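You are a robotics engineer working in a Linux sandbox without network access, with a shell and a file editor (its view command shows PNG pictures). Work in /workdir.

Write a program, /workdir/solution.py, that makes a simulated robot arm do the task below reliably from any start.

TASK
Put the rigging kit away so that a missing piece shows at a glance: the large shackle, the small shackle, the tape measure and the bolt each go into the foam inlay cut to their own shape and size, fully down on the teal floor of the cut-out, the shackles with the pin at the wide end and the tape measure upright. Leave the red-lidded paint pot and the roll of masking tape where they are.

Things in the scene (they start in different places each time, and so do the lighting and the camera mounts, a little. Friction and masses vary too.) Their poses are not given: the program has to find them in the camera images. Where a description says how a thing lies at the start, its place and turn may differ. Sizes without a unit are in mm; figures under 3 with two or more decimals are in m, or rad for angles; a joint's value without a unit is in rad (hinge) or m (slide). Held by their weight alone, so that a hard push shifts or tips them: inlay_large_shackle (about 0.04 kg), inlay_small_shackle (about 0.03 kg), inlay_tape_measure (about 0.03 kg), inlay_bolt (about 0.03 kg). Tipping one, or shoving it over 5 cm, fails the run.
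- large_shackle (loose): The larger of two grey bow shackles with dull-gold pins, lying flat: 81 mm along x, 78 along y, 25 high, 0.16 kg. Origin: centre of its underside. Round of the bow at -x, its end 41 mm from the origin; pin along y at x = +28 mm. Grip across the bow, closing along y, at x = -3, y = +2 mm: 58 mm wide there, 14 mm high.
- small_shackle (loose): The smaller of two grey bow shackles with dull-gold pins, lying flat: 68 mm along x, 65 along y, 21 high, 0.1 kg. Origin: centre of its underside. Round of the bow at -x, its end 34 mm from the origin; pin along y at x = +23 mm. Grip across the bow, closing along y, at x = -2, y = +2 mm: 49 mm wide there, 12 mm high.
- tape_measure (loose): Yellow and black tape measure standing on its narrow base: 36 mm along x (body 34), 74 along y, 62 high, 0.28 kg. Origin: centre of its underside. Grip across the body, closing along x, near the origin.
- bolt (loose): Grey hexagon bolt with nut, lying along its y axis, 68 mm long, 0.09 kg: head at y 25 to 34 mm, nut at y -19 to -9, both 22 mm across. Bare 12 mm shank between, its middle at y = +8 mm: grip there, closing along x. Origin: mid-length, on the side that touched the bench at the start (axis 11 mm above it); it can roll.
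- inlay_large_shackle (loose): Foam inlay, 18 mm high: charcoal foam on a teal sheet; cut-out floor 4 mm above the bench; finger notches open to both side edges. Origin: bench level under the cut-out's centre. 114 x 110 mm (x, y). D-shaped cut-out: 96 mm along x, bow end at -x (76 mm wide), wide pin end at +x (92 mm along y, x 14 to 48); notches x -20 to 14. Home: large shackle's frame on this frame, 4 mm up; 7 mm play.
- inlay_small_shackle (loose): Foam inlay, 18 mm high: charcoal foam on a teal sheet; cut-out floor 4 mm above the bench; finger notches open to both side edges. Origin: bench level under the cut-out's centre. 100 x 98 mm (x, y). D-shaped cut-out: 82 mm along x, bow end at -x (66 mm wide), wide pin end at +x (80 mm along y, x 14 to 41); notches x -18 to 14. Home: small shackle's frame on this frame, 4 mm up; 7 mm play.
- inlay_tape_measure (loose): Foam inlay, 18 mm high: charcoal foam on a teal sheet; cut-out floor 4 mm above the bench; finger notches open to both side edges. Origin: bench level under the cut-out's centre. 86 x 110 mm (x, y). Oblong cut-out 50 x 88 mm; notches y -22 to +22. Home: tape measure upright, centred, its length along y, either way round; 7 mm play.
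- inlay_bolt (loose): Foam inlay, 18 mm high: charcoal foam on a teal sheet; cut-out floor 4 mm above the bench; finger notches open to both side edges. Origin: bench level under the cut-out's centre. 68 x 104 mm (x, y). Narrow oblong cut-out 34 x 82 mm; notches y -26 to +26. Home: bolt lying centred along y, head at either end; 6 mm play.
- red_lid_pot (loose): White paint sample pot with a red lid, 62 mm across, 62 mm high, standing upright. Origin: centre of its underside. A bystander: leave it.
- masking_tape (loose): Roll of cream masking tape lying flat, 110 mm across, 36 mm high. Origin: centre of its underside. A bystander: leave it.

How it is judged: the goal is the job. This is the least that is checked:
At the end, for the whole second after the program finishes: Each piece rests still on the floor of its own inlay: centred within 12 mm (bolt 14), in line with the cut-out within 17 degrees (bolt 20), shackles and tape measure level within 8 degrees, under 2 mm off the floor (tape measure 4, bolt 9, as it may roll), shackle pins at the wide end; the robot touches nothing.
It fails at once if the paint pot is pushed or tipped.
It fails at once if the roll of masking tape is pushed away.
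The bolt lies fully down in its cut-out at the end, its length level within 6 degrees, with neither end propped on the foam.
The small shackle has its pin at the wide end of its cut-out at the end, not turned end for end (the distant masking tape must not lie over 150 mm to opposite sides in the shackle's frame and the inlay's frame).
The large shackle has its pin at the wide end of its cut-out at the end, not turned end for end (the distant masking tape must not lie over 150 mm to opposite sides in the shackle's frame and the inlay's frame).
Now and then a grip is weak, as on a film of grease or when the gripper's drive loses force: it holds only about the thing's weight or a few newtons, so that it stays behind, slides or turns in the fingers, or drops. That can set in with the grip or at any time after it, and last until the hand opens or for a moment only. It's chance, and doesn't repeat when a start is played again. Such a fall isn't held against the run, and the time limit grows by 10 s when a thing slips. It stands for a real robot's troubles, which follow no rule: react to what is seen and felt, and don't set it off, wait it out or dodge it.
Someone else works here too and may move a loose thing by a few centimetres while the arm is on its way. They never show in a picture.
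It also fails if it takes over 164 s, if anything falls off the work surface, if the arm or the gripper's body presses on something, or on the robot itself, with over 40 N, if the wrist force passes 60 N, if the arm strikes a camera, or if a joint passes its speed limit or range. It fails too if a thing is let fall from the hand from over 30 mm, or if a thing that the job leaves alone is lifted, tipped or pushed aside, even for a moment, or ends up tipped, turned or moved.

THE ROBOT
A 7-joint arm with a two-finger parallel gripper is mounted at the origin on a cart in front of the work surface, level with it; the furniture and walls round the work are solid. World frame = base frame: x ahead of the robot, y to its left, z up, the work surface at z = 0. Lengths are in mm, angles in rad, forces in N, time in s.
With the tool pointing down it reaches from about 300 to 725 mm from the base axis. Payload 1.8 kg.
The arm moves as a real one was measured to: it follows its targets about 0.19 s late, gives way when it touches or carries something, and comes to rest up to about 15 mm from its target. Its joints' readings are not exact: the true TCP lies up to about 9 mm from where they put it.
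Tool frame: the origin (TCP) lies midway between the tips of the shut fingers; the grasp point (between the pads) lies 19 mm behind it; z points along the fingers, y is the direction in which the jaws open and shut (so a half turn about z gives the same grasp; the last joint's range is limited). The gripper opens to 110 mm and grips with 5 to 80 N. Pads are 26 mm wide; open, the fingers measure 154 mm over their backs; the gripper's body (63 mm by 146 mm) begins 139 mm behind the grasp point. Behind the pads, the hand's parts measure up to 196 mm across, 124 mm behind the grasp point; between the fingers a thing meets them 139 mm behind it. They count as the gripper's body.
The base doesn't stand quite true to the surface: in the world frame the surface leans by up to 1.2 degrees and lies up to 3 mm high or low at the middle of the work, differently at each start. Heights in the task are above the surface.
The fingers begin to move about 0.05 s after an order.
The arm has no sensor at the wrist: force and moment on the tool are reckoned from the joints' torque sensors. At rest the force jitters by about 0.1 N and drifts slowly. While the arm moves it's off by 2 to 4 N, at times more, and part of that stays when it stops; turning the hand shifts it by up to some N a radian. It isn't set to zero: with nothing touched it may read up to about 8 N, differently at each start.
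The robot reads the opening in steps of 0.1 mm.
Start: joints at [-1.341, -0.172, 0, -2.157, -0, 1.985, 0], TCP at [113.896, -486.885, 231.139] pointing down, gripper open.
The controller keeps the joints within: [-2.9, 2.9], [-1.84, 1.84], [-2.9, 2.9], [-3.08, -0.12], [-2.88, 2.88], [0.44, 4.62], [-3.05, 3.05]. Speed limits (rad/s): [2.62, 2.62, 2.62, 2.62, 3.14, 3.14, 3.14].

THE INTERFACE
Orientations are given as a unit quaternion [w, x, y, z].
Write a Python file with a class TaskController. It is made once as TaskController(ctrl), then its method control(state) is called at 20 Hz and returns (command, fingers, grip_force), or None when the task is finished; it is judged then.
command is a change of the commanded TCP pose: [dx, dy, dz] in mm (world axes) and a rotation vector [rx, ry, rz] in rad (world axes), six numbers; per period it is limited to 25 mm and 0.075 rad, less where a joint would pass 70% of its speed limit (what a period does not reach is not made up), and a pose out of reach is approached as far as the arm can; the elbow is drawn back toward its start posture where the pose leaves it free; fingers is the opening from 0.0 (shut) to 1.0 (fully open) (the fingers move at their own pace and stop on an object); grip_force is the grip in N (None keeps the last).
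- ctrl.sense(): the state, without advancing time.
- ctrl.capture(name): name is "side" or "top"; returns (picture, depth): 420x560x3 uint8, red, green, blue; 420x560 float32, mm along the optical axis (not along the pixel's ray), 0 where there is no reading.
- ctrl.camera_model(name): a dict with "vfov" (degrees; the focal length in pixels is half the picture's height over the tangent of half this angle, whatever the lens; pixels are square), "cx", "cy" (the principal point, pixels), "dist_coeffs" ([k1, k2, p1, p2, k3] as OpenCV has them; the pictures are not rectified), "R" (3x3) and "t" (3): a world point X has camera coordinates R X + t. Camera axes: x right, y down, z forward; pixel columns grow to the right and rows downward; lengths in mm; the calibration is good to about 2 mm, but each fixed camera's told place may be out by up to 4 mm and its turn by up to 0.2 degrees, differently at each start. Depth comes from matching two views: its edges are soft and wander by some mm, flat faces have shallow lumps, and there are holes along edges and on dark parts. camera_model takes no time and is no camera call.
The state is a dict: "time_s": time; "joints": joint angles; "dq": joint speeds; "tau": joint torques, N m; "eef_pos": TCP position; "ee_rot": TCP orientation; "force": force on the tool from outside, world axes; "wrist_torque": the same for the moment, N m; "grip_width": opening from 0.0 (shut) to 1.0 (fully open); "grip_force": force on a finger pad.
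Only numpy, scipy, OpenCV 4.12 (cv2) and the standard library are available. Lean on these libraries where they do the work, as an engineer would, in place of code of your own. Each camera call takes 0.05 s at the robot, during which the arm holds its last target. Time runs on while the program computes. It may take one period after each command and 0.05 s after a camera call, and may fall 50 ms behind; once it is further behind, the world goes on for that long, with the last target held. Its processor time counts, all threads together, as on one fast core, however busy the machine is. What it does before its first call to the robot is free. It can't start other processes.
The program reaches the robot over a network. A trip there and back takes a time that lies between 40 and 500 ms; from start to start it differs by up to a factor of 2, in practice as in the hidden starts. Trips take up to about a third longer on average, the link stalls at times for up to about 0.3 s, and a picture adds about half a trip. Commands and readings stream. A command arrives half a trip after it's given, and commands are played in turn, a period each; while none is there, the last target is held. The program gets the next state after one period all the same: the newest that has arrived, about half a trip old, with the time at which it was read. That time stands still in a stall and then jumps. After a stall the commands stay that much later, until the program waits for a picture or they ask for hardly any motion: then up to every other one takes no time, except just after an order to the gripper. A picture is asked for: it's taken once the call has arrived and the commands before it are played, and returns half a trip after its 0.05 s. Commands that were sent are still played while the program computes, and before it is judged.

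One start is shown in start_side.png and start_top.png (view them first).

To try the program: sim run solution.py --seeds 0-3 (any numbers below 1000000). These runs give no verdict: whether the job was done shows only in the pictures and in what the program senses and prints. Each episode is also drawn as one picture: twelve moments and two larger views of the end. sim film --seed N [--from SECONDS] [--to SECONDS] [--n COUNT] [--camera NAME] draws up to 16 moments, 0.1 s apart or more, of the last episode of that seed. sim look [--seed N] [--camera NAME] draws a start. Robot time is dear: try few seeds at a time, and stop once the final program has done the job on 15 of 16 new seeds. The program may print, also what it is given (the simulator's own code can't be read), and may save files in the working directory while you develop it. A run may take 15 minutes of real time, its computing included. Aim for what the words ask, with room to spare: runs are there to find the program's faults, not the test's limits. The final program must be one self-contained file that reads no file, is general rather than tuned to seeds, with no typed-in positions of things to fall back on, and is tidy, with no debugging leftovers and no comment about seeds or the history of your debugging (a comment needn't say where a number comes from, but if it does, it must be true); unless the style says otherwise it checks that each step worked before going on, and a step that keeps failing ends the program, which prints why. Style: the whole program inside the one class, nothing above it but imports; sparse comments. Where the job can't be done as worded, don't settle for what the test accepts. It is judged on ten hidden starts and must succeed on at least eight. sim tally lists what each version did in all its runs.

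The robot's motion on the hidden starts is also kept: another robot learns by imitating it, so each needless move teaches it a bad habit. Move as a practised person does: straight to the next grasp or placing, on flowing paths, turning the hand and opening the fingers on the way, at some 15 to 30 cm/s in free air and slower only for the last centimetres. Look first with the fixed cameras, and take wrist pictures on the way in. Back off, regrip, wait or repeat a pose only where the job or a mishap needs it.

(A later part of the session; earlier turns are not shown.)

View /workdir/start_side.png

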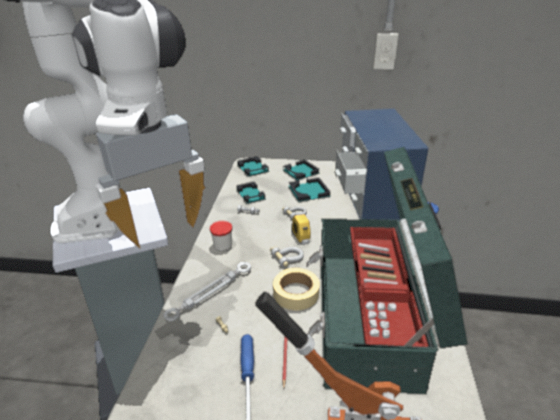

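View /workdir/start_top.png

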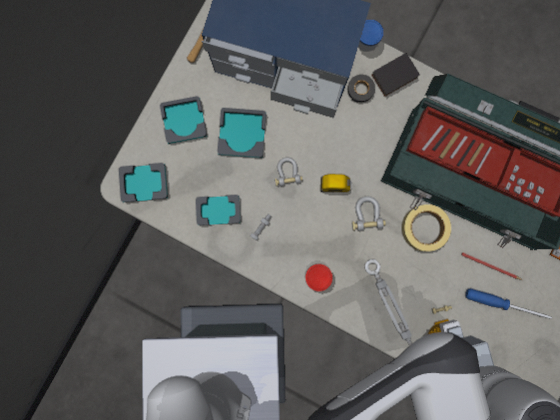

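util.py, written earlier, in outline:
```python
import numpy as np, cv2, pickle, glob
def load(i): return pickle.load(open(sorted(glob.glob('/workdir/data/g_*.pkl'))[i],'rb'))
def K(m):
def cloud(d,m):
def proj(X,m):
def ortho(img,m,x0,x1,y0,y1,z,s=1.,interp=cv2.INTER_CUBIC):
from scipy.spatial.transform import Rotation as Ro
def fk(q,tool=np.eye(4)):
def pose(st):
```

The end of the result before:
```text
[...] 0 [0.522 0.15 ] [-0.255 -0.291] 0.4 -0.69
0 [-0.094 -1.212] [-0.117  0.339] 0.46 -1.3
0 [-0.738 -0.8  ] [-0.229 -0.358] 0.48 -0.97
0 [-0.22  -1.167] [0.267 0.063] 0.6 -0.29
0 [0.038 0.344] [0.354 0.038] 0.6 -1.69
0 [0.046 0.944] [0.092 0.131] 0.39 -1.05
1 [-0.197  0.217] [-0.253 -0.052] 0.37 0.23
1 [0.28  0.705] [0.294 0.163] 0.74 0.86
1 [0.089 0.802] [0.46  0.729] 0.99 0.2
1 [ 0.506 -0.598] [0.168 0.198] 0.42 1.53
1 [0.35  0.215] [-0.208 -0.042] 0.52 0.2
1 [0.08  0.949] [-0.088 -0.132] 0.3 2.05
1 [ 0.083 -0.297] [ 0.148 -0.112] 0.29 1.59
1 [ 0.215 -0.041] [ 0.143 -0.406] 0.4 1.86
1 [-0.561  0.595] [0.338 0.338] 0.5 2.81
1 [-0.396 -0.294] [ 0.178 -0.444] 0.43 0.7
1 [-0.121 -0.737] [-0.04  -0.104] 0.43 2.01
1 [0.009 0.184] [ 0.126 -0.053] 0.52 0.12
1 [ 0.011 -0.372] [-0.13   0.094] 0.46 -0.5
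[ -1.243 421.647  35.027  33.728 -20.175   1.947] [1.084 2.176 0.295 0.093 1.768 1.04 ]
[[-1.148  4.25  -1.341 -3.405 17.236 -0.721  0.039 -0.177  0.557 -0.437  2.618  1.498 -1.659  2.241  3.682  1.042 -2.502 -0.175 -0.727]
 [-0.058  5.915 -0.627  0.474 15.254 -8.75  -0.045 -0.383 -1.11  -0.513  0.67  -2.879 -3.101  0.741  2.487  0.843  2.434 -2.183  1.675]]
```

```bash
cd /workdir; cat > solution.py <<'E'
from collections import deque
from itertools import permutations, product
from types import SimpleNamespace as Record

import cv2
import numpy as np
from scipy.ndimage import map_coordinates
from scipy.optimize import brentq, least_squares
from scipy.spatial.transform import Rotation


class TaskController:
    """Puts the rigging kit into its inlays.

    Things are found by fitting rendered models to the pictures. Poses are in the bench frame
    (z = 0 on the surface); a hand pose is (x, y, z, yaw, pitch about the jaw axis).
    """

    DT = 0.05
    STROKE = 110.0
    FLOOR, RIM = 4.0, 18.0
    GRIP_FORCE = 45.0
    TRIES = 5
    LAST_JOINT = 2.97

    DH = ((0, 333, 0), (0, 0, -1), (0, 316, 1), (82.5, 0, 1), (-82.5, 384, -1), (0, 0, 1), (88, 0, 1))
    FLANGE, TOOL = 107.0, 348.3
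    JOINT_STIFFNESS = np.diag([12.4, 15.3, 33.7, 8.3, 25.5, 16.8, 16.3])
    JOINT_DAMPING = np.diag([2.85, 4.0, 3.2, 3.35, 3.5, 0.64, 2.05])
    TOOL_STIFFNESS = np.repeat([337.0, 19.7], 3)
    TOOL_DAMPING = np.repeat([34.4, 3.2], 3)
    TOOL_MASS, JOINT_INERTIA = 4.1, 0.16
    FRICTION = np.array([0.447, 0.614, 0.547, 0.461, 0.735, 0.66, 0.509])
    TORQUE_BIAS = np.array([0.054, 0.176, -0.018, 0.319, -0.01, 0.101, -0.013])
    ELBOW_PULL = 0.04

    # The dark oval cap on the wrist, in the tool frame with the last joint at zero.
    CAP_CENTRE, CAP_AXES, CAP_TILT, CAP_DOME = (-1.2, 0.0, -421.6), (35.0, 33.7), -0.2, 1.9

    # Colours are relative to the bench's.
    LOOKS = {
        "top": dict(blur=0.55, metal=(0.87, 0.89, 0.94), gold=(0.99, 0.92, 0.74), teal=(0.16, 0.66, 0.69),
                    foam=(0.45, 0.47, 0.53), yellow=(1.25, 1.05, 0.12), red=(1.2, 0.25, 0.25), finger=(0.6, 0.42, 0.15)),
        "side": dict(blur=0.88, metal=(0.8, 0.82, 0.86), gold=(1.07, 1.0, 0.82), teal=(0.17, 0.45, 0.46),
                     foam=(0.16, 0.165, 0.185), yellow=(0.86, 0.75, 0.38), red=(0.9, 0.3, 0.3), finger=(0.6, 0.46, 0.23)),
    }
    SUPERSAMPLE, WHITE = 4, 180.0

    def __init__(self, ctrl):
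        self.ctrl = ctrl
        self.make_things()
        self.cameras = {name: self.make_camera(name) for name in ("top", "side")}
        # Unknowns: 7 joint offsets, shift and turn of the base and of the side camera, depth offset.
        spread = np.r_[[0.005] * 4, 0.012, 0.008, 0.005, [3.0] * 3, [0.002] * 3, [4.0] * 3, [0.003] * 3, 2.0]
        self.information, self.evidence, self.errors = np.diag(spread ** -2), np.zeros(20), np.zeros(20)
        self.opening = self.STROKE
        self.held = None
        self.program = self.run()

    def control(self, state):
        self.state = state
        try:
            return next(self.program, None)
        except RuntimeError as reason:
            print("Stopping:", reason)
            return None

    # ---- The job

    def run(self):
        self.start_arm()
        self.survey()
        while True:
            if not self.unfinished():
                yield from self.inspect()
            if not self.unfinished():
                print("All four pieces are seated in their inlays.")
                return
            piece, yaw = self.choose_next()
            piece.tries += 1
            if piece.tries > self.TRIES:
                raise RuntimeError(f"the {piece.name} is still not seated after {self.TRIES} tries")
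            trouble = (yield from self.pick(piece, yaw)) or (yield from self.place(piece))
            if trouble:
                print(f"{self.state['time_s']:.1f} s, {piece.name}: {trouble}")
                self.held = None
                yield from self.find_again(piece)

    def unfinished(self):
        return [p for p in self.pieces if not p.placed]

    def pick(self, piece, yaw):
        goal, opening = self.grasp_for(piece, yaw)
        yield from self.move(self.raised(goal, max(48.0, piece.T[2, 3] + piece.height + 16)), opening, clearance=22)
        views = self.look_from_hand()
        self.track(piece, views)
        if piece.lost:
            return "no longer where it was"
        goal, opening = self.grasp_for(piece, goal[3])
        yield from self.move(goal, opening, gentle=True)
        view = self.capture("top")
        stopped_at = self.hand_pose()[2, 3]
        if stopped_at > goal[2] + 5:
            if self.inlay_under(piece) is None or stopped_at > self.RIM + 6:
                return "the fingers met something on the way down"
            yield from self.move(self.raised(goal, stopped_at + 2), opening, gentle=True)
        yield from self.work_fingers(piece.width - 6, view, [piece.inlay] + self.unchecked())
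        self.opening = 0.0
        yield from self.hold(2)
        piece.in_hand = np.linalg.inv(self.hand_pose()) @ piece.T
        piece.in_hand[1, 3] -= (piece.in_hand @ np.r_[piece.grip, 0, 1])[1]
        self.held, self.grip_time, self.grip_width = piece, self.state["time_s"], None
        return None

    def place(self, piece):
        inlay = piece.inlay
        for _ in range(3):
            goal = self.release_for(piece)
            yield from self.move(self.raised(goal, goal[2] + piece.hover), 0.0, clearance=piece.clearance)
            if self.grip_lost():
                return (yield from self.let_go(piece))
            views = self.look_from_hand()
            self.track(inlay, views)
            self.check_in_hand(piece, views[0])
            if inlay.lost:
                yield from self.find_again(inlay)
                continue
            goal = self.release_for(piece)
            yield from self.move(self.raised(goal, goal[2] - 2), 0.0, gentle=True)
            view = self.capture("top")
            if self.grip_lost():
                return (yield from self.let_go(piece))
            short = self.hand_pose()[2, 3] - goal[2]
            if short < 4:
                break
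            print(f"{self.state['time_s']:.1f} s, {piece.name}: stopped {short:.0f} mm above the floor")
            self.sight_cap(view)
            view = None
        if view is None:
            yield from self.move(self.raised(goal, goal[2] + short - 1), 0.0, gentle=True)
        piece.T = self.hand_pose() @ piece.in_hand
        piece.T = self.lying(piece.T[:2, 3], self.yaw_of(piece.T), self.FLOOR)
        piece.placed, piece.felt_floor, piece.checked = True, short < 4, False
        self.held, self.opening = None, self.width() - 4
        yield from self.work_fingers(self.width() + 18, view, self.unfinished())
        return None

    def let_go(self, piece):
        piece.T = self.lying((self.hand_pose() @ piece.in_hand)[:2, 3], self.yaw_of(self.hand_pose() @ piece.in_hand))
        self.held = None
        yield from self.hold(1)
        return "slipped out of the fingers"

    def grip_lost(self):
        if self.held is None or self.state["time_s"] < self.grip_time + 0.5:
            return False
        return self.width() < self.held.width - 6

    def work_fingers(self, opening, view, things):
        """Ramps the fingers, and meanwhile works through a picture, one thing per period."""
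        jobs = deque(things if view else [])
        for k, width in enumerate(np.linspace(self.opening, opening, 6)[1:]):
            self.opening = width
            yield self.step(self.at, touching=True)
            if view and k == 0:
                self.sight_cap(view)
            elif jobs:
                self.track(jobs.popleft(), [view])
        for thing in jobs:
            self.track(thing, [view])
        self.judge_seating()

    def unchecked(self):
        return [t for p in self.pieces if p.placed and not p.checked for t in (p.inlay, p)]

    def inspect(self):
        yield from self.move(self.vantage(self.unchecked(), 10), self.opening, clearance=15)
        view = self.capture("top")
        for piece in self.pieces:
            self.track(piece.inlay, [view])
            self.track(piece, [view])
        self.judge_seating()
        for piece in self.pieces:
            if piece.lost or (piece.placed and not piece.checked):
                yield from self.find_again(piece)

    def judge_seating(self):
        for piece in self.pieces:
            if piece.placed and (piece.seen or piece.lost):
                piece.checked = piece.placed = self.is_seated(piece)
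                if not piece.placed:
                    print(f"{self.state['time_s']:.1f} s, {piece.name}: not seated")
            piece.seen = False

    def is_seated(self, piece):
        relative = np.linalg.inv(piece.inlay.T) @ piece.T
        if piece.lost or relative[2, 2] < 0.99:
            return False
        outline = cv2.convexHull(np.float32(self.apply(relative, piece.points)[:, :2]))[:, 0]
        gap = min(cv2.pointPolygonTest(piece.inlay.cutout, (float(x), float(y)), True) for x, y in outline)
        turn = self.wrap(self.yaw_of(relative), piece.period)
        return gap > (-1.0 if piece.felt_floor else 1.5) and abs(turn) < 0.25 and np.hypot(*relative[:2, 3]) < 10

    def find_again(self, thing):
        for room in (45, 120, 200):
            yield from self.move(self.vantage([thing], room), self.opening, clearance=25)
            view = self.capture("top")
            for other in self.things:
                if other is not thing and other is not self.held:
                    self.track(other, [view])
            if self.find(thing, view):
                if thing in self.pieces:
                    thing.placed = True
                self.judge_seating()
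                return
        raise RuntimeError(f"cannot find the {thing.name}")

    # ---- Choosing grasps

    def yaw_choices(self, piece):
        """(grasp yaw, release yaw, how far the last joint falls short), for every way of turning."""
        start, turn = self.yaw_of(piece.T) + piece.jaw, self.yaw_of(piece.inlay.T) - self.yaw_of(piece.T)
        choices = []
        for half_turns, periods in product(range(-2, 3), (-1, 0, 1)):
            grasp = self.wrap(start, np.pi) + half_turns * np.pi
            release = grasp + self.wrap(turn, piece.period) + periods * piece.period
            short = (abs(grasp - self.limit_yaw(piece.T[:2, 3], grasp))
                     + 2 * abs(release - self.limit_yaw(piece.inlay.T[:2, 3], release)))
            choices.append((grasp, release, short))
        least = min(c[2] for c in choices)
        return [c for c in choices if c[2] <= least + 0.02]

    def choose_next(self):
        def route(order):
            place, ends = self.at[:2], [(0.0, self.at[3], None)]
            for piece in order:
                there, home = piece.T[:2, 3], piece.inlay.T[:2, 3]
                reach, carry = np.linalg.norm(there - place), np.linalg.norm(home - there)
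                ends = [min((cost + self.travel_time(reach, grasp - yaw) + self.travel_time(carry, release - grasp)
                             + 0.2 * (abs(grasp - yaw) + abs(release - grasp)), release, grasp if first is None else first)
                            for cost, yaw, first in ends) for grasp, release, _ in choices[piece.name]]
                place = home
            cost, _, first = min(ends)
            return cost + awkward[order[0].name], order[0], first

        todo = self.unfinished()
        choices = {p.name: self.yaw_choices(p) for p in todo}
        awkward = {p.name: self.crowding(p, *self.grasp_for(p, choices[p.name][0][0])) for p in todo}
        return min(map(route, permutations(todo)), key=lambda r: r[0])[1:]

    def limit_yaw(self, xy, yaw):
        bearing = np.arctan2(xy[1], xy[0])
        return float(np.clip(yaw, bearing - self.LAST_JOINT, bearing + self.LAST_JOINT))

    def crowding(self, piece, goal, opening):
        obstacles = self.obstacles(without=[piece] + [p.inlay for p in self.pieces])
        return max(0.0, self.lowest_safe(goal[None], opening, obstacles, np.array([3.0]))[0] - goal[2])

    def grasp_for(self, piece, near_yaw):
        xy = self.apply(piece.T, np.r_[piece.grip, 0])[:2]
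        yaw = near_yaw + self.wrap(self.yaw_of(piece.T) + piece.jaw - near_yaw, np.pi)
        goal = np.r_[xy, piece.T[2, 3] + piece.tip, self.limit_yaw(xy, yaw), 0.0]
        for play in (12, 9, 6):
            if not self.crowding(piece, goal, piece.span + 2 * play):
                break
        return goal, piece.span + 2 * play

    def release_for(self, piece):
        options = []
        for turn in np.arange(0, 2 * np.pi - 0.1, piece.period):
            home = piece.inlay.T @ self.lying((0, 0), turn, self.FLOOR)
            hand = home @ np.linalg.inv(piece.in_hand)
            yaw = np.arctan2(hand[0, 1], -hand[1, 1])
            pitch = np.arctan2(-hand[2, 0], -hand[2, 2])
            for yaw in yaw + 2 * np.pi * np.array([-1, 0, 1]):
                goal = np.r_[0, 0, 0, self.limit_yaw(hand[:2, 3], yaw), pitch]
                goal[:3] = home[:3, 3] - self.hand_matrix(goal)[:3, :3] @ piece.in_hand[:3, 3]
                options.append((60 * abs(goal[3] - yaw) + abs(yaw - self.at[3]), goal))
        return min(options, key=lambda o: o[0])[1]

    def vantage(self, things, room):
        """The nearest hand pose at which the arm hides none of the things from the top camera."""
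        eye, obstacles, options = self.cameras["top"].eye, self.obstacles(), []
        # The arm as balls: back towards the base, to the left, above the fingertips, radius.
        balls = np.array([[0, 0, 40, 45], [0, 0, 180, 85], [0, 0, 400, 55], [88, 30, 350, 100], [250, 20, 450, 85]])
        for step, angle in product(range(40, 420, 30), np.arange(16) * np.pi / 8):
            xy = self.at[:2] + step * np.array([np.cos(angle), np.sin(angle)])
            if not 310 < np.linalg.norm(xy) < 680 or abs(np.arctan2(xy[1], xy[0]) + 0.3) > 0.75:
                continue
            goal = np.r_[xy, 100.0, self.limit_yaw(xy, self.at[3]), self.at[4] if self.held else 0.0]
            out = xy / np.linalg.norm(xy)
            centres = np.c_[xy - balls[:, :1] * out + balls[:, 1:2] * [-out[1], out[0]], goal[2] + balls[:, 2]]
            shadow = eye[2] / (eye[2] - centres[:, 2:])
            spots = (eye + (centres - eye) * shadow)[:, :2]
            gap = min((np.linalg.norm(spots - t.T[:2, 3], axis=1) - balls[:, 3] * shadow[:, 0]).min() - 0.7 * t.radius
                      for t in things or self.pieces)
            options.append((step + 5 * max(0.0, room - gap), goal))
        for _, goal in sorted(options, key=lambda o: o[0]):
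            if self.lowest_safe(goal[None], self.opening, obstacles, np.array([50.0]))[0] < goal[2] - 20:
                return goal
        raise RuntimeError("there is no free place to look from")

    # ---- Paths

    def obstacles(self, without=()):
        points = [self.furniture]
        for thing in self.things:
            if thing is not self.held and not any(thing is t for t in without):
                points.append(self.apply(thing.T, thing.shell))
        return np.vstack(points)

    def lowest_safe(self, poses, opening, obstacles, margins):
        """For each hand pose, the fingertip height at which hand and load would graze an obstacle."""
        offset = obstacles[None, :, :2] - poses[:, None, :2]
        cos, sin, margins = np.cos(poses[:, 3:4]), np.sin(poses[:, 3:4]), margins[:, None]
        along = np.abs(offset[..., 0] * cos + offset[..., 1] * sin) - margins
        across = np.abs(offset[..., 1] * cos - offset[..., 0] * sin) - margins
        radius = np.hypot(offset[..., 0], offset[..., 1]) - margins
        half = max(opening, self.held.width if self.held else 0) / 2
        underside = np.where(radius < 90, 235.0, np.inf)
        underside[(along < 32) & (across < max(73, half + 43))] = 140.0
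        underside = np.where((along < 13) & (across < half + 36), np.maximum(0, across - half - 2) / 0.45, underside)
        if self.held:
            underside[radius < self.held.radius] = -(self.apply(self.held.in_hand, self.held.points)[:, 2].max())
        return np.maximum(0.0, (obstacles[:, 2] - underside).max(axis=1))

    @staticmethod
    def travel_time(distance, turn):
        cruise = max(distance / 280, abs(turn) / 1.3)
        return cruise + 0.6 if cruise > 0.6 else max(0.3, 2 * (0.6 * cruise) ** 0.5)

    @staticmethod
    def ease(t, duration, ramp=np.inf):
        """Progress from 0 to 1, with cosine-shaped speed ramps."""
        ramp, t = min(ramp, duration / 2), np.clip(t, 0, duration)
        rise, fall = np.minimum(t, ramp), np.minimum(duration - t, ramp)
        run_up, run_out = ((u - ramp / np.pi * np.sin(np.pi * u / ramp)) / 2 for u in (rise, fall))
        return (run_up + np.clip(t - ramp, 0, duration - 2 * ramp) + ramp / 2 - run_out) / (duration - ramp)

    def plan(self, goal, opening, clearance, gentle):
        """Rise, travel and descent, overlapped as far as the obstacles allow. Also returns the progress."""
        start = self.at
        distance, turn = np.linalg.norm(goal[:2] - start[:2]), np.abs(goal[3:] - start[3:]).max()
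        share = np.linspace(0, 1, 31)
        from_end = np.minimum(share, 1 - share) * (distance + 40 * turn)
        needed = self.lowest_safe(start + share[:, None] * (goal - start), max(opening, self.opening), self.obstacles(),
                                  np.minimum(25, 2 + 0.5 * from_end))
        needed = np.minimum(needed + np.minimum(clearance, 3 + 0.6 * from_end), 230) * (needed > 0) * (from_end > 3)
        if gentle:
            needed = np.minimum(needed, start[2] - 1)
        peak = max(start[2], goal[2], needed.max() + 1)
        across = self.travel_time(distance, turn)
        rise, drop = peak - start[2], peak - goal[2]
        up = 0.4 + rise / 200
        down = 0.45 + drop / 70 if gentle else max(0.4 + drop / 200, 0.7 * across)
        t = np.arange(1, 200) * self.DT
        for wait in np.arange(0, up + self.DT, self.DT):
            progress = self.ease(t - wait, across, 0.6)
            floor = np.interp(progress, share, needed) * (np.minimum(progress, 1 - progress) * (distance + 40 * turn) > 2)
            height = start[2] + rise * self.ease(t, up)
            if (height >= floor).all():
                break
        for begin in np.arange(max(0.0, wait + across - down), max(up, wait + across) + self.DT, self.DT):
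            if (height - drop * self.ease(t - begin, down) >= floor).all():
                break
        path = start + progress[:, None] * (goal - start)
        path[:, 2] = height - drop * self.ease(t - begin, down)
        count = int(np.ceil(max(wait + across, up * (rise > 1), (begin + down) * (drop > 1)) / self.DT))
        path[count - 1] = goal
        return path[:count], progress[:count]

    def move(self, goal, opening, clearance=6.0, gentle=False):
        path, progress = self.plan(goal, opening, clearance, gentle)
        first_opening, resting_force = self.opening, self.state["force"][2]
        for pose, share in zip(path, progress):
            self.opening = first_opening + (opening - first_opening) * np.clip(2 * share - 0.4, 0, 1)
            yield self.step(pose, descending=gentle)
            if gentle and self.state["force"][2] - resting_force > 14:
                return
            if not gentle and self.grip_lost():
                yield from self.coast()
                return

    def coast(self):
        velocity = (self.at - self.before) * [1, 1, self.at[2] > self.before[2], 1, 1]
        for share in np.linspace(1, 0, 7)[1:]:
            yield self.step(self.at + share * velocity)

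    def hold(self, periods):
        for _ in range(periods):
            yield self.step(self.at, touching=True)

    # ---- The arm

    def kinematics(self, joints, length=TOOL):
        T, origins, axes = np.eye(4), [], []
        for (a, d, twist), q in zip(self.DH, joints):
            c, s, flat = np.cos(q), np.sin(q), 1 - abs(twist)
            T = T @ np.array([[c, -s, 0, a], [s * flat, c * flat, -twist, -twist * d],
                              [s * twist, c * twist, flat, flat * d], [0, 0, 0, 1]])
            origins.append(T[:3, 3].copy())
            axes.append(T[:3, 2].copy())
        T[:3, 3] += length * T[:3, 2]
        return T, np.vstack([np.cross(axes, T[:3, 3] - origins).T, np.transpose(axes)])

    def start_arm(self):
        self.model_joints, self.command_joints = self.state["joints"].copy(), self.state["joints"].copy()
        self.commanded = self.kinematics(self.model_joints)[0]
        self.recent = deque([self.commanded], maxlen=13)
        self.friction_sign = self.TORQUE_BIAS / self.FRICTION
        self.joint_step, self.mismatch, self.correction = np.zeros(7), np.zeros(6), np.zeros((2, 6))
        self.load, self.read_at = 0.0, -1.0

    def step(self, pose, descending=False, touching=False):
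        """One period's command: the arm's lag, friction and load are cancelled, and what is left is fed back."""
        self.before, self.at = self.at, pose
        if self.state["time_s"] > self.read_at and not touching:
            measured = self.kinematics(self.state["joints"])[0]
            misses = [self.difference(measured, T) for T in list(self.recent)[:max(1, len(self.recent) - 2)]]
            miss = min(misses, key=lambda m: np.linalg.norm((m - self.mismatch) * [1, 1, 1, 150, 150, 150]))
            gain = 0.25 * np.array([1, 1, not descending, 1, 1, 1])
            self.mismatch += gain * (np.clip(miss, -np.repeat([15, 0.05], 3), np.repeat([15, 0.05], 3)) - self.mismatch)
        self.read_at = self.state["time_s"]

        T, J = self.kinematics(self.model_joints)
        wanted = -self.pose_sensitivity(T, J) @ self.errors - self.mismatch
        self.correction[0] += 0.45 * (wanted - self.correction[0])
        self.correction[1] += 0.45 * (self.correction[0] - self.correction[1])
        target = self.displaced(self.bench @ self.hand_matrix(pose), self.correction[1])
        self.recent.append(target)

        metres = np.repeat([1e-3, 1.0], 3)
        J, at_flange = J * metres[:, None], self.kinematics(self.model_joints, self.FLANGE)[1] * metres[:, None]
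        stiffness = self.JOINT_STIFFNESS + at_flange.T * self.TOOL_STIFFNESS @ at_flange
        damping = self.JOINT_DAMPING + at_flange.T * self.TOOL_DAMPING @ at_flange
        inertia = self.JOINT_INERTIA * np.eye(7) + self.TOOL_MASS * at_flange[:3].T @ at_flange[:3]
        compliance, inverse = np.linalg.inv(stiffness), np.linalg.pinv(J)
        task, elbow = inverse @ (self.difference(target, T) * metres), np.linalg.svd(J)[2][-1]
        self.load += 0.4 * ((9.81 * self.held.mass if self.held and not self.grip_lost() else 0.0) - self.load)

        def drive(swivel):
            step = task + swivel * elbow
            sign = np.clip(self.friction_sign + step / 0.0007, -1, 1)
            torque = (damping @ step / self.DT + 0.7 * inertia @ (task - self.joint_step) / self.DT ** 2
                      + self.FRICTION * sign - self.TORQUE_BIAS + self.load * J[2])
            return step, sign, self.model_joints + step + compliance @ torque

        # The elbow cannot be commanded, so take the swivel that the robot's own controller will produce.
        pull = -self.ELBOW_PULL * elbow[2] * self.command_joints[2]
        step, self.friction_sign, self.command_joints = drive(
            brentq(lambda s: elbow @ (drive(s)[2] - self.command_joints) - pull, -0.5, 0.5, xtol=1e-6))
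        self.model_joints, self.joint_step = self.model_joints + step, task
        command = self.difference(self.kinematics(self.command_joints)[0], self.commanded)
        command /= max(1.0, np.linalg.norm(command[:3]) / 24, np.linalg.norm(command[3:]) / 0.074)
        self.commanded = self.displaced(self.commanded, command)
        return command, float(np.clip(self.opening / self.STROKE, 0, 1)), self.GRIP_FORCE

    def width(self):
        return self.state["grip_width"] * self.STROKE

    def hand_pose(self):
        T, J = self.kinematics(self.state["joints"])
        return np.linalg.inv(self.bench) @ self.displaced(T, self.pose_sensitivity(T, J) @ self.errors)

    # ---- Calibration of the arm and the side camera against the top camera

    def pose_sensitivity(self, T, J):
        return np.hstack([J, self.rigid_sensitivity(T[:3, 3] - self.cameras["top"].eye), np.zeros((6, 7))])

    @staticmethod
    def rigid_sensitivity(lever):
        return np.block([[np.eye(3), np.cross(np.eye(3), lever).T], [np.zeros((3, 3)), np.eye(3)]])

    def side_sensitivity(self, point):
        return np.hstack([np.zeros((3, 13)), self.rigid_sensitivity(point - self.side_told.eye)[:3], np.zeros((3, 1))])

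    def ray_axes(self, camera, point):
        ray = (point - camera.eye) / np.linalg.norm(point - camera.eye)
        down = np.cross(ray, camera.R[0])
        return np.array([np.cross(down, ray), down, ray]) / [[np.linalg.norm(down)], [np.linalg.norm(down)], [1]]

    def observe(self, rows, surprise, noise):
        """Adds a measurement, given as its difference from the present estimate; outliers are dropped."""
        rows, surprise = rows / np.array(noise)[:, None], surprise / noise
        expected = rows @ np.linalg.solve(self.information, rows.T) + np.eye(len(rows))
        if surprise @ np.linalg.solve(expected, surprise) > 25:
            return
        self.evidence += rows.T @ (surprise + rows @ self.errors)
        self.information += rows.T @ rows
        self.errors = np.linalg.solve(self.information, self.evidence)
        side, told = self.cameras["side"], self.side_told
        side.R = told.R @ Rotation.from_rotvec(self.errors[16:19]).as_matrix()
        side.eye = told.eye - self.errors[13:16]

    def sight_cap(self, view):
        camera = view.camera
        T, J = self.kinematics(np.r_[view.joints[:6], 0], self.TOOL + self.CAP_CENTRE[2])
        rows = self.pose_sensitivity(T, J)
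        T = np.linalg.inv(self.bench) @ self.displaced(T, rows @ self.errors)
        expected = self.apply(T, np.r_[self.CAP_CENTRE[:2], 0])
        plane = T[:3, :3] @ Rotation.from_euler("y", self.CAP_TILT).as_matrix()
        axes, centre = self.ray_axes(camera, expected), expected
        angles = np.arange(48) * np.pi / 24
        spokes = np.c_[np.cos(angles), np.sin(angles)] @ plane[:, :2].T
        rim = np.c_[np.cos(angles), np.sin(angles)] * self.CAP_AXES @ plane[:, :2].T
        for span in (20, 6):
            offsets = np.arange(-span, span + 0.1, 0.25)
            pixels = self.project(camera, (centre + rim + offsets[:, None, None] * spokes).reshape(-1, 3))
            profile = map_coordinates(view.colour[..., 1], pixels.T[::-1], order=1).reshape(len(offsets), -1)
            edges = np.full(len(angles), np.nan)
            for k, peak in enumerate(np.argmax(profile[8:] - profile[:-8], axis=0) + 4):
                near = slice(max(peak - 8, 0), peak + 9)
                rising = np.maximum.accumulate(profile[near, k])
                if rising[-1] - rising[0] > 0.3:
                    edges[k] = np.interp((rising[0] + rising[-1]) / 2, rising, offsets[near])
            found = np.isfinite(edges)
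            if found.sum() < 20:
                return
            fit = least_squares(lambda x: spokes[found] @ plane[:, :2] @ x - edges[found], [0, 0], loss="soft_l1", f_scale=0.5)
            centre = centre + plane[:, :2] @ fit.x
        if np.median(np.abs(fit.fun)) > 1.0:
            return
        u, v = np.int32(self.project(camera, centre[None])[0])
        patch = np.s_[max(v - 10, 0):v + 11, max(u - 10, 0):u + 11]
        depth = view.depth[patch]
        if (depth > 0).sum() > 100:
            above = (camera.eye + camera.rays[patch][depth > 0] @ camera.R * depth[depth > 0, None] - centre) @ plane[:, 2]
            centre = centre + axes[2] * (np.median(above) + self.CAP_DOME) / (axes[2] @ plane[:, 2])
            rows = axes @ rows[:3]
            rows[2, 19] = 1
            self.observe(rows, axes @ (centre - expected) - [0, 0, self.errors[19]], [0.5, 0.5, 1.3])

    def sight_fingers(self, view):
        hand, camera = self.hand_pose(), view.camera
        fingers = self.make_fingers(hand, 2)[0]
        window = self.window(camera, self.apply(hand, fingers.points), 9)
        if window is None:
            return
        roots = self.make_thing("roots", [(self.box(-22, 22, s * (self.width() / 2 - 6), s * (self.width() / 2 + 48), -175, -88), "foam")
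                                          for s in (-1, 1)], T=hand)
        usable = self.render(camera, window, [roots])[..., 0] > 0.99
        seen = view.colour[window]
        inside = (seen[..., 0] - seen[..., 2] > 0.15) & (seen[..., 1] < 0.85 * seen[..., 0]) & usable
        if inside.sum() < 60:
            return
        level, model_level = np.median((seen[..., 1] - seen[..., 2])[inside]), np.subtract(*camera.look["finger"][1:])
        observed = np.clip((seen[..., 1] - seen[..., 2]) / level, 0, 1)
        axes = self.ray_axes(camera, hand[:3, 3])[:2]
        scene = [t for t in self.things if t in self.pieces]
        if self.held:
            self.held.T = hand @ self.held.in_hand
        others = self.render(camera, window, scene)
        usable &= cv2.dilate(np.uint8(others[..., 1] - others[..., 2] > 0.04), np.ones((5, 5), np.uint8)) == 0

        def residual(x):
            fingers.T = self.displaced(hand, np.r_[x @ axes, 0, 0, 0])
            drawn = self.render(camera, window, [fingers])
            return ((drawn[..., 1] - drawn[..., 2]) / model_level - observed)[usable]

        shift = self.minimise(residual, [1.2, 1.2], [30, 30], 0.3)
        rows = self.pose_sensitivity(*self.kinematics(view.joints))[:3] + self.side_sensitivity(hand[:3, 3])
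        self.observe(axes @ rows, shift, [0.6, 1.0])

    def align_side_camera(self, view):
        for thing in [p.inlay for p in self.pieces] + [p for p in self.pieces if p.height < 30]:
            axes = self.ray_axes(view.camera, thing.T[:3, 3])[:2]
            start = thing.T
            if not self.evidence.any():
                start = self.search(thing, view, [start], self.window(view.camera, self.apply(start, thing.points), 12))[0]
            fit = self.fit(thing, [view], start, np.c_[axes, np.zeros((2, 3))])
            if fit.visible > 0.7 and fit.score > 0.5:
                self.observe(axes @ self.side_sensitivity(thing.T[:3, 3]), axes @ (fit.T - thing.T)[:3, 3], [0.7, 0.7])

    def look_from_hand(self):
        """A last look before going down; the top camera joins in while the hand's place is uncertain."""
        views = [self.capture("side")]
        rows = self.pose_sensitivity(*self.kinematics(self.state["joints"]))[:2]
        if np.trace(rows @ np.linalg.solve(self.information, rows.T)) > 1.8 ** 2:
            views.append(self.capture("top"))
            self.sight_cap(views[1])
        self.sight_fingers(views[0])
        return views

    # ---- Finding things

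    def make_camera(self, name):
        model = self.ctrl.camera_model(name)
        focal = 210 / np.tan(np.radians(model["vfov"]) / 2)
        K = np.array([[focal, 0, model["cx"]], [0, focal, model["cy"]], [0, 0, 1]])
        R, distortion = np.array(model["R"], float), np.array(model["dist_coeffs"], float)
        pixels = np.dstack(np.meshgrid(np.arange(560.0), np.arange(420.0)))
        rays = cv2.undistortPoints(pixels.reshape(-1, 1, 2), K, distortion).reshape(420, 560, 2)
        return Record(name=name, K=K, distortion=distortion, R=R, eye=-R.T @ np.array(model["t"], float),
                      rays=np.float32(np.dstack([rays, np.ones((420, 560))])), look=self.LOOKS[name])

    def capture(self, name):
        picture, depth = self.ctrl.capture(name)
        self.state = self.ctrl.sense()
        self.recent = deque([self.recent[-1]], maxlen=self.recent.maxlen)
        camera = self.cameras[name]
        sample = np.s_[::5, ::5]
        on_bench = self.on_bench(camera.eye + camera.rays[sample] @ camera.R * depth[sample][..., None])
        bench_colour = np.median(picture[sample][on_bench], axis=0)
        height = camera.eye[2] + camera.rays @ np.float32(camera.R[:, 2]) * depth
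        return Record(camera=camera, colour=picture / np.float32(bench_colour), depth=depth,
                      height=np.where(depth > 0, height, 0), joints=self.state["joints"])

    @staticmethod
    def on_bench(points):
        reach = np.hypot(points[..., 0], points[..., 1])
        return (np.abs(points[..., 2]) < 20) & (points[..., 0] > 200) & (reach > 300) & (reach < 780)

    def survey(self):
        top, side = self.capture("top"), self.capture("side")
        camera = top.camera
        points = camera.eye + camera.rays[::2, ::2] @ camera.R * top.depth[::2, ::2, None]
        plain = np.abs(self.chroma(top.colour[::2, ::2])).max(axis=2) < 0.3
        flat = points[self.on_bench(points) & (cv2.erode(np.uint8(plain), np.ones((5, 5), np.uint8)) > 0)]
        a, b, c = least_squares(lambda p: flat[:, :2] @ p[:2] + p[2] - flat[:, 2], np.zeros(3), loss="soft_l1", f_scale=4).x
        self.bench = self.displaced(np.eye(4), np.array([0, 0, c, b, -a, 0]))
        for each in self.cameras.values():
            each.R, each.eye = each.R @ self.bench[:3, :3], self.apply(np.linalg.inv(self.bench), each.eye)
        self.side_told = Record(R=side.camera.R, eye=side.camera.eye)
        hand = self.hand_pose()
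        self.at = np.r_[hand[:3, 3], self.yaw_of(hand), 0.0]
        self.correction[:] = self.difference(self.commanded, self.bench @ self.hand_matrix(self.at))

        for thing in self.things:
            if not self.find(thing, top) and thing is not self.pot:
                raise RuntimeError(f"cannot find the {thing.name}")
        self.things = [t for t in self.things if t.T is not None]
        self.map_furniture(top, self.apply(np.linalg.inv(self.bench), points))
        self.align_side_camera(side)
        self.sight_fingers(side)

    def map_furniture(self, view, points):
        depth = view.depth[::2, ::2]
        steady = cv2.morphologyEx(depth, cv2.MORPH_GRADIENT, np.ones((2, 2), np.uint8)) < 60
        points = points[steady & (depth > 0) & (points[..., 2] > 25) & (points[..., 2] < 330) & (points[..., 0] > 170)]
        keep = np.linalg.norm(points[:, :2] - self.at[:2], axis=1) > 130
        for thing in self.things:
            keep &= (np.linalg.norm(points[:, :2] - thing.T[:2, 3], axis=1) > thing.radius + 15) | (points[:, 2] > 80)
        points = points[keep][np.argsort(-points[keep, 2])]
        self.furniture = points[np.unique(np.int32(points[:, :2] // 12), axis=0, return_index=True)[1]]

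    def find(self, thing, view):
        """Searches the whole reach of the arm."""
        corners = np.array([[x, y, 0.0] for x in (190, 780) for y in (-580, 300)])
        poses = [self.lying(corners.mean(axis=0)[:2], yaw) for yaw in np.arange(0, thing.period - 0.01, np.pi / 12)]
        fits = []
        for start in self.search(thing, view, poses, self.window(view.camera, corners, 0), shrink=2, count=3):
            fits.append(self.fit(thing, [view], self.settled(thing, start)))
            if fits[-1].visible > 0.9 and fits[-1].score - fits[-1].leftover > 0.7:
                break
        best = max(fits, key=lambda f: (f.score - f.leftover) * f.visible)
        thing.lost = best.score < 0.45 or best.visible < 0.7
        if not thing.lost:
            thing.T, thing.seen = best.T, True
        return not thing.lost

    def track(self, thing, views):
        """Checks a thing's place where it can be seen, and follows it if it has been moved."""
        fit = self.fit(thing, views, thing.T)
        if fit.visible < 0.3:
            return
        if fit.score < 0.6:
            view = views[0]
            turns = [self.displaced(thing.T, np.array([0, 0, 0, 0, 0, a])) for a in np.linspace(-0.6, 0.6, 7)]
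            around = self.apply(thing.T, thing.points)[None] + 65 * np.array([[[1, 0, 0]], [[-1, 0, 0]], [[0, 1, 0]], [[0, -1, 0]]])
            start = self.search(thing, view, turns, self.window(view.camera, around.reshape(-1, 3), 6))[0]
            other = self.fit(thing, views, self.settled(thing, start))
            if other.visible > 0.3 and other.score > fit.score + 0.1:
                fit = other
        thing.lost = fit.score < 0.35
        if thing.lost:
            return
        moved = np.linalg.norm(self.apply(fit.T, thing.shell) - self.apply(thing.T, thing.shell), axis=1).max()
        clear_from_above = len(views) == 1 and views[0].camera.name == "top" and fit.visible > 0.8
        if clear_from_above or moved > 6:
            thing.T, thing.seen = fit.T, clear_from_above

    def check_in_hand(self, piece, view):
        hand = self.hand_pose()
        piece.T = hand @ piece.in_hand

    def inlay_under(self, piece):
        for inlay in (p.inlay for p in self.pieces):
            if inlay.T is not None:
                local = self.apply(np.linalg.inv(inlay.T), piece.T[:3, 3])[:2]
                if (np.abs(local) < inlay.points[:, :2].max(axis=0)).all():
                    return inlay
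        return None

    def settled(self, thing, T):
        T = T.copy()
        if thing in self.pieces:
            T[2, 3] += (self.FLOOR if self.inlay_under(Record(T=T)) else 0.0) - T[2, 3]
        elif thing.period < 4 and T[0, 0] < 0:
            T = T @ self.lying((0, 0), np.pi)
        return T

    def scene(self, camera, without):
        """The other known things, split into those drawn before and after one of them."""
        def order(thing):
            return thing.name.endswith("inlay"), np.linalg.norm((thing.T[:3, 3] + thing.T[:3, :3] @ thing.middle - camera.eye)[:2])

        others = [t for t in self.things if t is not without and t.T is not None and not t.lost]
        if self.held:
            self.held.T = self.hand_pose() @ self.held.in_hand
        others = sorted(others + self.make_fingers(self.hand_pose(), 1), key=order, reverse=True)
        split = sum(order(t) > order(without) for t in others)
        return others[:split], others[split:]

    def unhidden(self, view, window, thing):
        points = self.apply(thing.T, thing.points)
        nearest = ((points - view.camera.eye) @ view.camera.R[2]).min()
        limit = points[:, 2].max() + 15 if view.camera.name == "side" else max(points[:, 2].max(), self.RIM) + 35
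        in_front = (view.height[window] > limit) & (view.depth[window] < nearest - 10)
        return cv2.dilate(np.uint8(in_front), np.ones((5, 5), np.uint8)) == 0

    def search(self, thing, view, poses, window, shrink=1, count=1):
        """Slides the thing's picture in each pose over the window; returns the poses at the best matches."""
        camera, trial = view.camera, Record(**vars(thing))
        trial.T = poses[0]
        kinds = {"metal": 1, "foam": 1, "gold": 2, "yellow": 3, "teal": 4, "red": 5}
        own = sorted({kinds[material] for material in thing.materials})
        seen = self.classify(view.colour[window])
        known = [t for t in self.things if t is not thing and t.T is not None and not t.lost]
        novel = seen != self.classify(self.render(camera, window, known))
        visible = self.unhidden(view, window, trial) & (view.height[window] > -40)

        def reduced(layers):
            return cv2.resize(np.float32(np.dstack(layers)), None, fx=1 / shrink, fy=1 / shrink, interpolation=cv2.INTER_AREA)

        image, matches = reduced([(seen == k) & novel & visible for k in own] + [visible]), []
        for trial.T in poses:
            frame = self.window(camera, self.apply(trial.T, thing.points), 4)
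            drawn = self.classify(self.render(camera, frame, [trial]))
            body = np.isin(drawn, own)
            halo = cv2.dilate(np.uint8(body), np.ones((7, 7), np.uint8))
            kernel = reduced([(drawn == k) - 0.3 * halo for k in own] + [-0.3 * body])
            response = cv2.matchTemplate(image, kernel, cv2.TM_CCORR) / body.sum()
            for _ in range(count):
                _, value, _, (u, v) = cv2.minMaxLoc(response)
                cv2.circle(response, (u, v), 10 // shrink, -1.0, -1)
                matches.append((value, trial.T, (window[1].start + u * shrink - frame[1].start, window[0].start + v * shrink - frame[0].start)))
        found = []
        for _, T, shift in sorted(matches, key=lambda m: -m[0]):
            middle = self.apply(T, thing.middle)
            u, v = np.clip(np.int32(np.round(self.project(camera, middle[None])[0] + shift)), 0, (559, 419))
            ray = camera.rays[v, u] @ camera.R
            T = self.displaced(T, np.r_[camera.eye + ray * (middle[2] - camera.eye[2]) / ray[2] - middle, 0, 0, 0])
            if all(np.linalg.norm(T[:3, 3] - f[:3, 3]) > 12 or np.trace(T.T[:3, :3] @ f[:3, :3]) < 2 for f in found):
                found.append(T)
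            if len(found) == count:
                break
        return found

    def fit(self, thing, views, start, freedoms=np.eye(6)[[0, 1, 5]]):
        """Refines a pose along the given freedoms. The score is the share of the thing's contrast explained."""
        trial, parts = Record(**vars(thing)), []
        trial.T, visible = start, 0.0
        for view in views:
            camera = view.camera
            window = self.window(camera, self.apply(start, thing.points), 6)
            if window is None:
                continue
            behind, before = self.scene(camera, Record(**{**vars(trial), "original": thing}))
            behind, before = [t for t in behind if t is not thing], [t for t in before if t is not thing]
            ground, cover = self.paint(camera, window, behind), self.paint(camera, window, before, blank=0)
            body = np.abs(self.render(camera, window, [trial]) - 1).max(axis=2) > 0.04
            usable = self.unhidden(view, window, trial) & (cv2.dilate(np.uint8(body), np.ones((9, 9), np.uint8)) > 0)
            share = (body & usable & ~cover[::self.SUPERSAMPLE, ::self.SUPERSAMPLE].any(axis=2)).sum() / max(body.sum(), 1)
            if share > 0.15:
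                visible = max(visible, share)
                parts.append((camera, window, ground, cover, usable, self.chroma(view.colour[window])[usable]))
        if not parts:
            return Record(T=start, score=0.0, leftover=0.0, visible=0.0)

        def misfit(things):
            return np.vstack([self.chroma(self.render(camera, window, things, ground, cover))[usable] - seen
                              for camera, window, ground, cover, usable, seen in parts])

        def residual(x):
            trial.T = self.displaced(start, x @ freedoms)
            return misfit([trial]).ravel()

        def cost(differences):
            return np.log1p((differences ** 2).sum(axis=1) / 0.25)

        turning = freedoms[:, 3:].any(axis=1)
        best = self.minimise(residual, np.where(turning, 0.025, 0.9), np.where(turning, 0.3, 12.0), 0.5)
        with_it, without = residual(best).reshape(-1, 2), misfit([])
        contrast = cost(with_it - without)
        total = contrast.sum() + 1e-6
        return Record(T=trial.T, score=(cost(without) - cost(with_it)).sum() / total, visible=visible,
                      leftover=cost(with_it)[contrast < 0.05].sum() / total)

    @staticmethod
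    def minimise(residual, steps, spreads, scale):
        steps, spreads = np.array(steps, float), np.array(spreads, float)

        def full(x):
            return np.r_[residual(x * steps), x * steps / spreads]

        def slopes(x):
            return np.transpose([(full(x + d) - full(x - d)) / 2 for d in np.eye(len(x))])

        last = np.zeros(len(steps))
        for _ in range(10):
            r, J = full(last), slopes(last)
            weights = 1 / (1 + (r / scale) ** 2)
            change = -np.linalg.solve(J.T * weights @ J, J.T @ (weights * r))
            last = last + np.clip(1.3 * change, -5, 5)
            if np.abs(change).max() < 0.2:
                break
        return last * steps

    # ---- Rendering

    @staticmethod
    def chroma(colour):
        """Two colour ratios, which shadows leave unchanged."""
        r, g, b = cv2.split(np.log(colour + np.float32(0.04)))
        return np.arcsinh(cv2.merge([(b - (r + g) / 2) * 10, (g - r) / 0.15]))

    def classify(self, colour):
        blue, green = cv2.split(self.chroma(colour))
        return np.select([green > 1.3, green < -2, blue < -2.1, blue < -0.8, blue > 0.35], [4, 5, 3, 2, 1], 0)

    @staticmethod
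    def project(camera, points):
        return cv2.projectPoints((points - camera.eye) @ camera.R.T, np.zeros(3), np.zeros(3), camera.K, camera.distortion)[0][:, 0]

    def window(self, camera, points, border):
        pixels = self.project(camera, points)
        left, top = np.maximum(np.int32(pixels.min(axis=0)) - border, 0)
        right, bottom = np.minimum(np.int32(pixels.max(axis=0)) + border + 2, (560, 420))
        return np.s_[top:bottom, left:right] if min(right - left, bottom - top) > 8 else None

    def paint(self, camera, window, things, canvas=None, blank=WHITE):
        rows, columns = window
        if canvas is None:
            size = (rows.stop - rows.start) * self.SUPERSAMPLE, (columns.stop - columns.start) * self.SUPERSAMPLE
            canvas = np.full((*size, 3), blank, np.uint8)
        for thing in things:
            points = self.apply(thing.T, thing.points)
            pixels = (self.project(camera, points) - (columns.start, rows.start) + 0.5) * self.SUPERSAMPLE - 0.5
            if (pixels.max(axis=0) < 0).any() or (pixels.min(axis=0) > canvas.shape[1::-1]).any():
                continue
            pixels = np.int32(np.round(pixels * 16))
            distance = self.apply(thing.T, thing.centres) @ camera.R[2] + 1e4 * thing.is_floor
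            for k in np.argsort(-distance):
                colour = [round(c * self.WHITE) for c in camera.look[thing.materials[k]]]
                cv2.fillConvexPoly(canvas, cv2.convexHull(pixels[thing.spans[k]]), colour, cv2.LINE_8, 4)
        return canvas

    def render(self, camera, window, things, ground=None, cover=None):
        canvas = self.paint(camera, window, things, None if ground is None else ground.copy())
        if cover is not None:
            cv2.copyTo(cover, cover, canvas)
        small = cv2.resize(canvas, None, fx=1 / self.SUPERSAMPLE, fy=1 / self.SUPERSAMPLE, interpolation=cv2.INTER_AREA)
        return cv2.GaussianBlur(small / np.float32(self.WHITE), (5, 5), camera.look["blur"])

    # ---- Models, each a list of convex parts

    def make_things(self):
        bolt = [(self.rod(0, 11, r, a, b), "metal") for r, a, b in ((5.1, -33.6, 34), (9.6, 25.5, 34), (9.6, -18.7, -9.4))]
        profile = ((31.5, 0), (31.5, 41), (18.5, 59), (-14, 59), (-31, 25), (-31, 0))
        tape = [(np.array([[x, y, z] for x in (-16, 16) for y, z in profile], float), "yellow")]
        shackle = dict(jaw=0.0, period=2 * np.pi, tip=2.5, hover=42, clearance=42)
        self.pieces = [
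            self.make_thing("tape measure", tape, grip=(0, 0), jaw=np.pi / 2, period=np.pi, width=35, span=36, tip=12.0,
                            hover=36, clearance=22, mass=0.28, inlay=self.make_oblong_inlay("tape measure inlay", 43, 55, 25, 44, 22)),
            self.make_thing("large shackle", self.shackle_parts(1.0), grip=(-3, 2), width=58, span=58, mass=0.16, **shackle,
                            inlay=self.make_d_inlay("large shackle inlay", 57, 55, 48, 38, 46, -20)),
            self.make_thing("small shackle", self.shackle_parts(0.833), grip=(-2, 2), width=49, span=49, mass=0.1, **shackle,
                            inlay=self.make_d_inlay("small shackle inlay", 50, 49, 41, 33, 40, -18)),
            self.make_thing("bolt", bolt, grip=(0, 8), jaw=np.pi / 2, period=np.pi, width=12, span=22, tip=2.5,
                            hover=42, clearance=36, mass=0.09, inlay=self.make_oblong_inlay("bolt inlay", 34, 52, 17, 41, 26)),
        ]
        pot = [(self.rod(0, 0, r, a, b, 16)[:, [0, 2, 1]], material) for r, a, b, material in ((29, 0, 52, "metal"), (31, 52, 62, "red"))]
        self.pot = self.make_thing("paint pot", pot, period=0.1)
        self.things = [p.inlay for p in self.pieces] + [self.pot] + self.pieces

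    @staticmethod
    def make_thing(name, parts, T=None, **facts):
        shapes, materials = zip(*parts)
        points, ends = np.vstack(shapes), np.cumsum([len(s) for s in shapes])
        low, high = points.min(axis=0), points.max(axis=0)
        shell = np.vstack([points] + [(s + np.roll(s, k, axis=0)) / 2 for s in shapes for k in (2, 3)])
        shell = shell[np.argsort(-shell[:, 2])]
        shell = shell[np.unique(np.int32(shell[:, :2] // 7), axis=0, return_index=True)[1]]
        return Record(name=name, T=T, points=points, shell=shell, materials=materials, middle=(low + high) / 2,
                      spans=[slice(e - len(s), e) for s, e in zip(shapes, ends)],
                      centres=np.array([s.mean(axis=0) for s in shapes]), is_floor=np.array(materials) == "teal",
                      height=high[2], radius=np.hypot(points[:, 0], points[:, 1]).max(),
                      lost=False, seen=False, placed=False, checked=False, felt_floor=False, tries=0, **facts)

    def shackle_parts(self, scale):
        angles = np.radians(np.linspace(-128, 128, 9))
        line = np.vstack([[28, -21.4], np.c_[-10.8 - 23.8 * np.cos(angles), 2 + 23.8 * np.sin(angles)], [28, 25.4]])
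        heading = np.gradient(line, axis=0)
        heading /= np.linalg.norm(heading, axis=1, keepdims=True)
        cos, sin = 6.5 * np.cos(np.arange(8) * np.pi / 4), 6.5 * np.sin(np.arange(8) * np.pi / 4)
        rings = [np.c_[x + cos * dy, y - cos * dx, 10.1 + 0.11 * x + sin] for (x, y), (dx, dy) in zip(line, heading)]
        parts = [(np.vstack(pair), "metal") for pair in zip(rings, rings[1:])]
        parts += [(self.rod(28, 13, 11.9, y - 7.4, y + 7.4), "metal") for y in line[[0, -1], 1]]
        parts += [(self.rod(28, 13, r, a, b), "gold") for r, a, b in ((8.8, -39, -34), (5.8, -34, -29), (5.8, -14, 18), (5.8, 33, 38.5))]
        return [(shape * scale, material) for shape, material in parts]

    def make_d_inlay(self, name, half_x, half_y, end, bow, wide, notch):
        angles = np.linspace(-np.pi / 2, np.pi / 2, 9)
        arc = np.c_[notch - (end + notch) * np.cos(angles), bow * np.sin(angles)]
        x, y = half_x - 0.5, half_y - 0.5
        # The outer face at the bow end does not show in the pictures, so only the foam's top is drawn there.
        foam = [np.array([[*xy, self.RIM] for xy in (p, q, (-x, q[1]), (-x, p[1]))]) for p, q in zip(arc, arc[1:])]
        foam.append(self.box(end, x, -y, y, self.FLOOR, self.RIM))
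        for s in (-1, 1):
            foam += [self.box(-x, notch, s * bow, s * y, self.FLOOR, self.RIM), self.box(14, x, s * wide, s * y, self.FLOOR, self.RIM)]
        side = np.array([[notch, y], [14, y], [14, wide], [end, wide]])
        return self.make_inlay(name, x, y, foam, np.vstack([arc, side, side[::-1] * [1, -1]]), 2 * np.pi)

    def make_oblong_inlay(self, name, half_x, half_y, wide, end, notch):
        x, y = half_x - 0.5, half_y - 0.5
        foam = [self.box(-x, x, end, y, self.FLOOR, self.RIM), self.box(-x, x, -y, -end, self.RIM - 1, self.RIM)]
        for s in (-1, 1):
            foam += [self.box(s * wide, s * x, notch, y, self.FLOOR, self.RIM), self.box(s * wide, s * x, -end, -notch, self.FLOOR, self.RIM)]
        return self.make_inlay(name, x, y, foam, self.box(-wide, wide, -end, end, 0, 0)[[0, 2, 6, 4], :2], np.pi)

    def make_inlay(self, name, x, y, foam, cutout, period):
        parts = [(self.box(-x, x, -y, y, 0, self.FLOOR), "teal")] + [(shape, "foam") for shape in foam]
        return self.make_thing(name, parts, cutout=np.float32(cutout), period=period)

    def make_fingers(self, hand, per_thing):
        gap = self.width() / 2 + 0.9
        sections = ((12.4, 2.0, 0), (11.8, 34.0, -72), (12.0, 36.0, -110))
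        parts = [(np.array([[a * x, s * (gap + b * y), z] for x, y, z in sections for a in (-1, 1) for b in (0, 1)]), "finger")
                 for s in (-1, 1)]
        return [self.make_thing("finger", parts[k:k + per_thing], T=hand) for k in range(0, 2, per_thing)]

    @staticmethod
    def box(x0, x1, y0, y1, z0, z1):
        return np.array(list(product((x0, x1), (y0, y1), (z0, z1))), float)

    @staticmethod
    def rod(x, z, radius, y0, y1, sides=10):
        angles = np.arange(sides) * 2 * np.pi / sides
        return np.array([[x + radius * np.cos(a), y, z + radius * np.sin(a)] for a in angles for y in (y0, y1)])

    # ---- Poses

    @staticmethod
    def apply(T, points):
        return points @ T[:3, :3].T + T[:3, 3]

    @staticmethod
    def displaced(T, twist):
        moved = T.copy()
        moved[:3, 3] += twist[:3]
        moved[:3, :3] = cv2.Rodrigues(np.array(twist[3:], float))[0] @ T[:3, :3]
        return moved

    @staticmethod
    def difference(T, origin):
        return np.r_[T[:3, 3] - origin[:3, 3], Rotation.from_matrix(T[:3, :3] @ origin[:3, :3].T).as_rotvec()]

    def lying(self, xy, yaw, z=0.0):
        return self.displaced(np.eye(4), np.r_[xy, z, 0, 0, yaw])

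    def hand_matrix(self, pose):
        return self.lying(pose[:2], pose[3], pose[2]) @ self.displaced(np.diag([1.0, -1, -1, 1]), np.r_[0, 0, 0, 0, pose[4], 0])

    @staticmethod
    def raised(pose, z):
        return np.r_[pose[:2], z, pose[3:]]

    @staticmethod
    def yaw_of(T):
        return np.arctan2(T[1, 0], T[0, 0])

    @staticmethod
    def wrap(angle, period):
        return (angle + period / 2) % period - period / 2
E
cat > off1.py <<'E'
from util import *
import time, solution, sys
cv2.setNumThreads(1)
class C:
    def __init__(s,d): s.d=d
    def camera_model(s,n): return s.d[n+'_m']
    def capture(s,n): return s.d[n][0]
    def sense(s): return s.d['state']
class T(solution.TaskController):
    def fit(s,th,v,*a):
        t=time.time(); f=super().fit(th,v,*a); print('   %-20s %-4s'%(th.name,v[0].camera.name),f.T[:3,3].round(1),'%.2f sc %.2f lo %.2f vis %.2f  %d ms'%(s.yaw_of(f.T),f.score,f.leftover,f.visible,1e3*(time.time()-t))) if len(sys.argv)>1 else 0; return f
    def observe(s,r,su,n): super().observe(r,su,n); print('      obs',su) if len(sys.argv)>1 else 0
ims=[]
for i in (range(8) if len(sys.argv)==1 else map(int,sys.argv[1:])):
    d=load(i); c=T(C(d)); c.state=d['state']; t=time.time(); c.start_arm(); c.survey(); t1=time.time(); p,y=c.choose_next(); print(i,t1-t,time.time()-t1,p.name,y,len(c.furniture),c.errors[13:19])
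    im=d['top'][0][0][...,::-1].copy()
    for th in c.things:
        uv=c.project(c.cameras['top'],c.apply(th.T,th.points)); cv2.polylines(im,[cv2.convexHull(np.int32(uv*16))],True,(0,0,255),1,cv2.LINE_AA,4)
    for u in c.project(c.cameras['top'],c.furniture): cv2.circle(im,tuple(map(int,u)),0,(0,255,0))
    ims.append(im)
ims+=[im*0]*9
cv2.imwrite('a.png',np.vstack([np.hstack(ims[k:k+3]) for k in (0,3,6)]))
E
export OMP_NUM_THREADS=1; python3 off1.py 0 1; python3 off1.py
```

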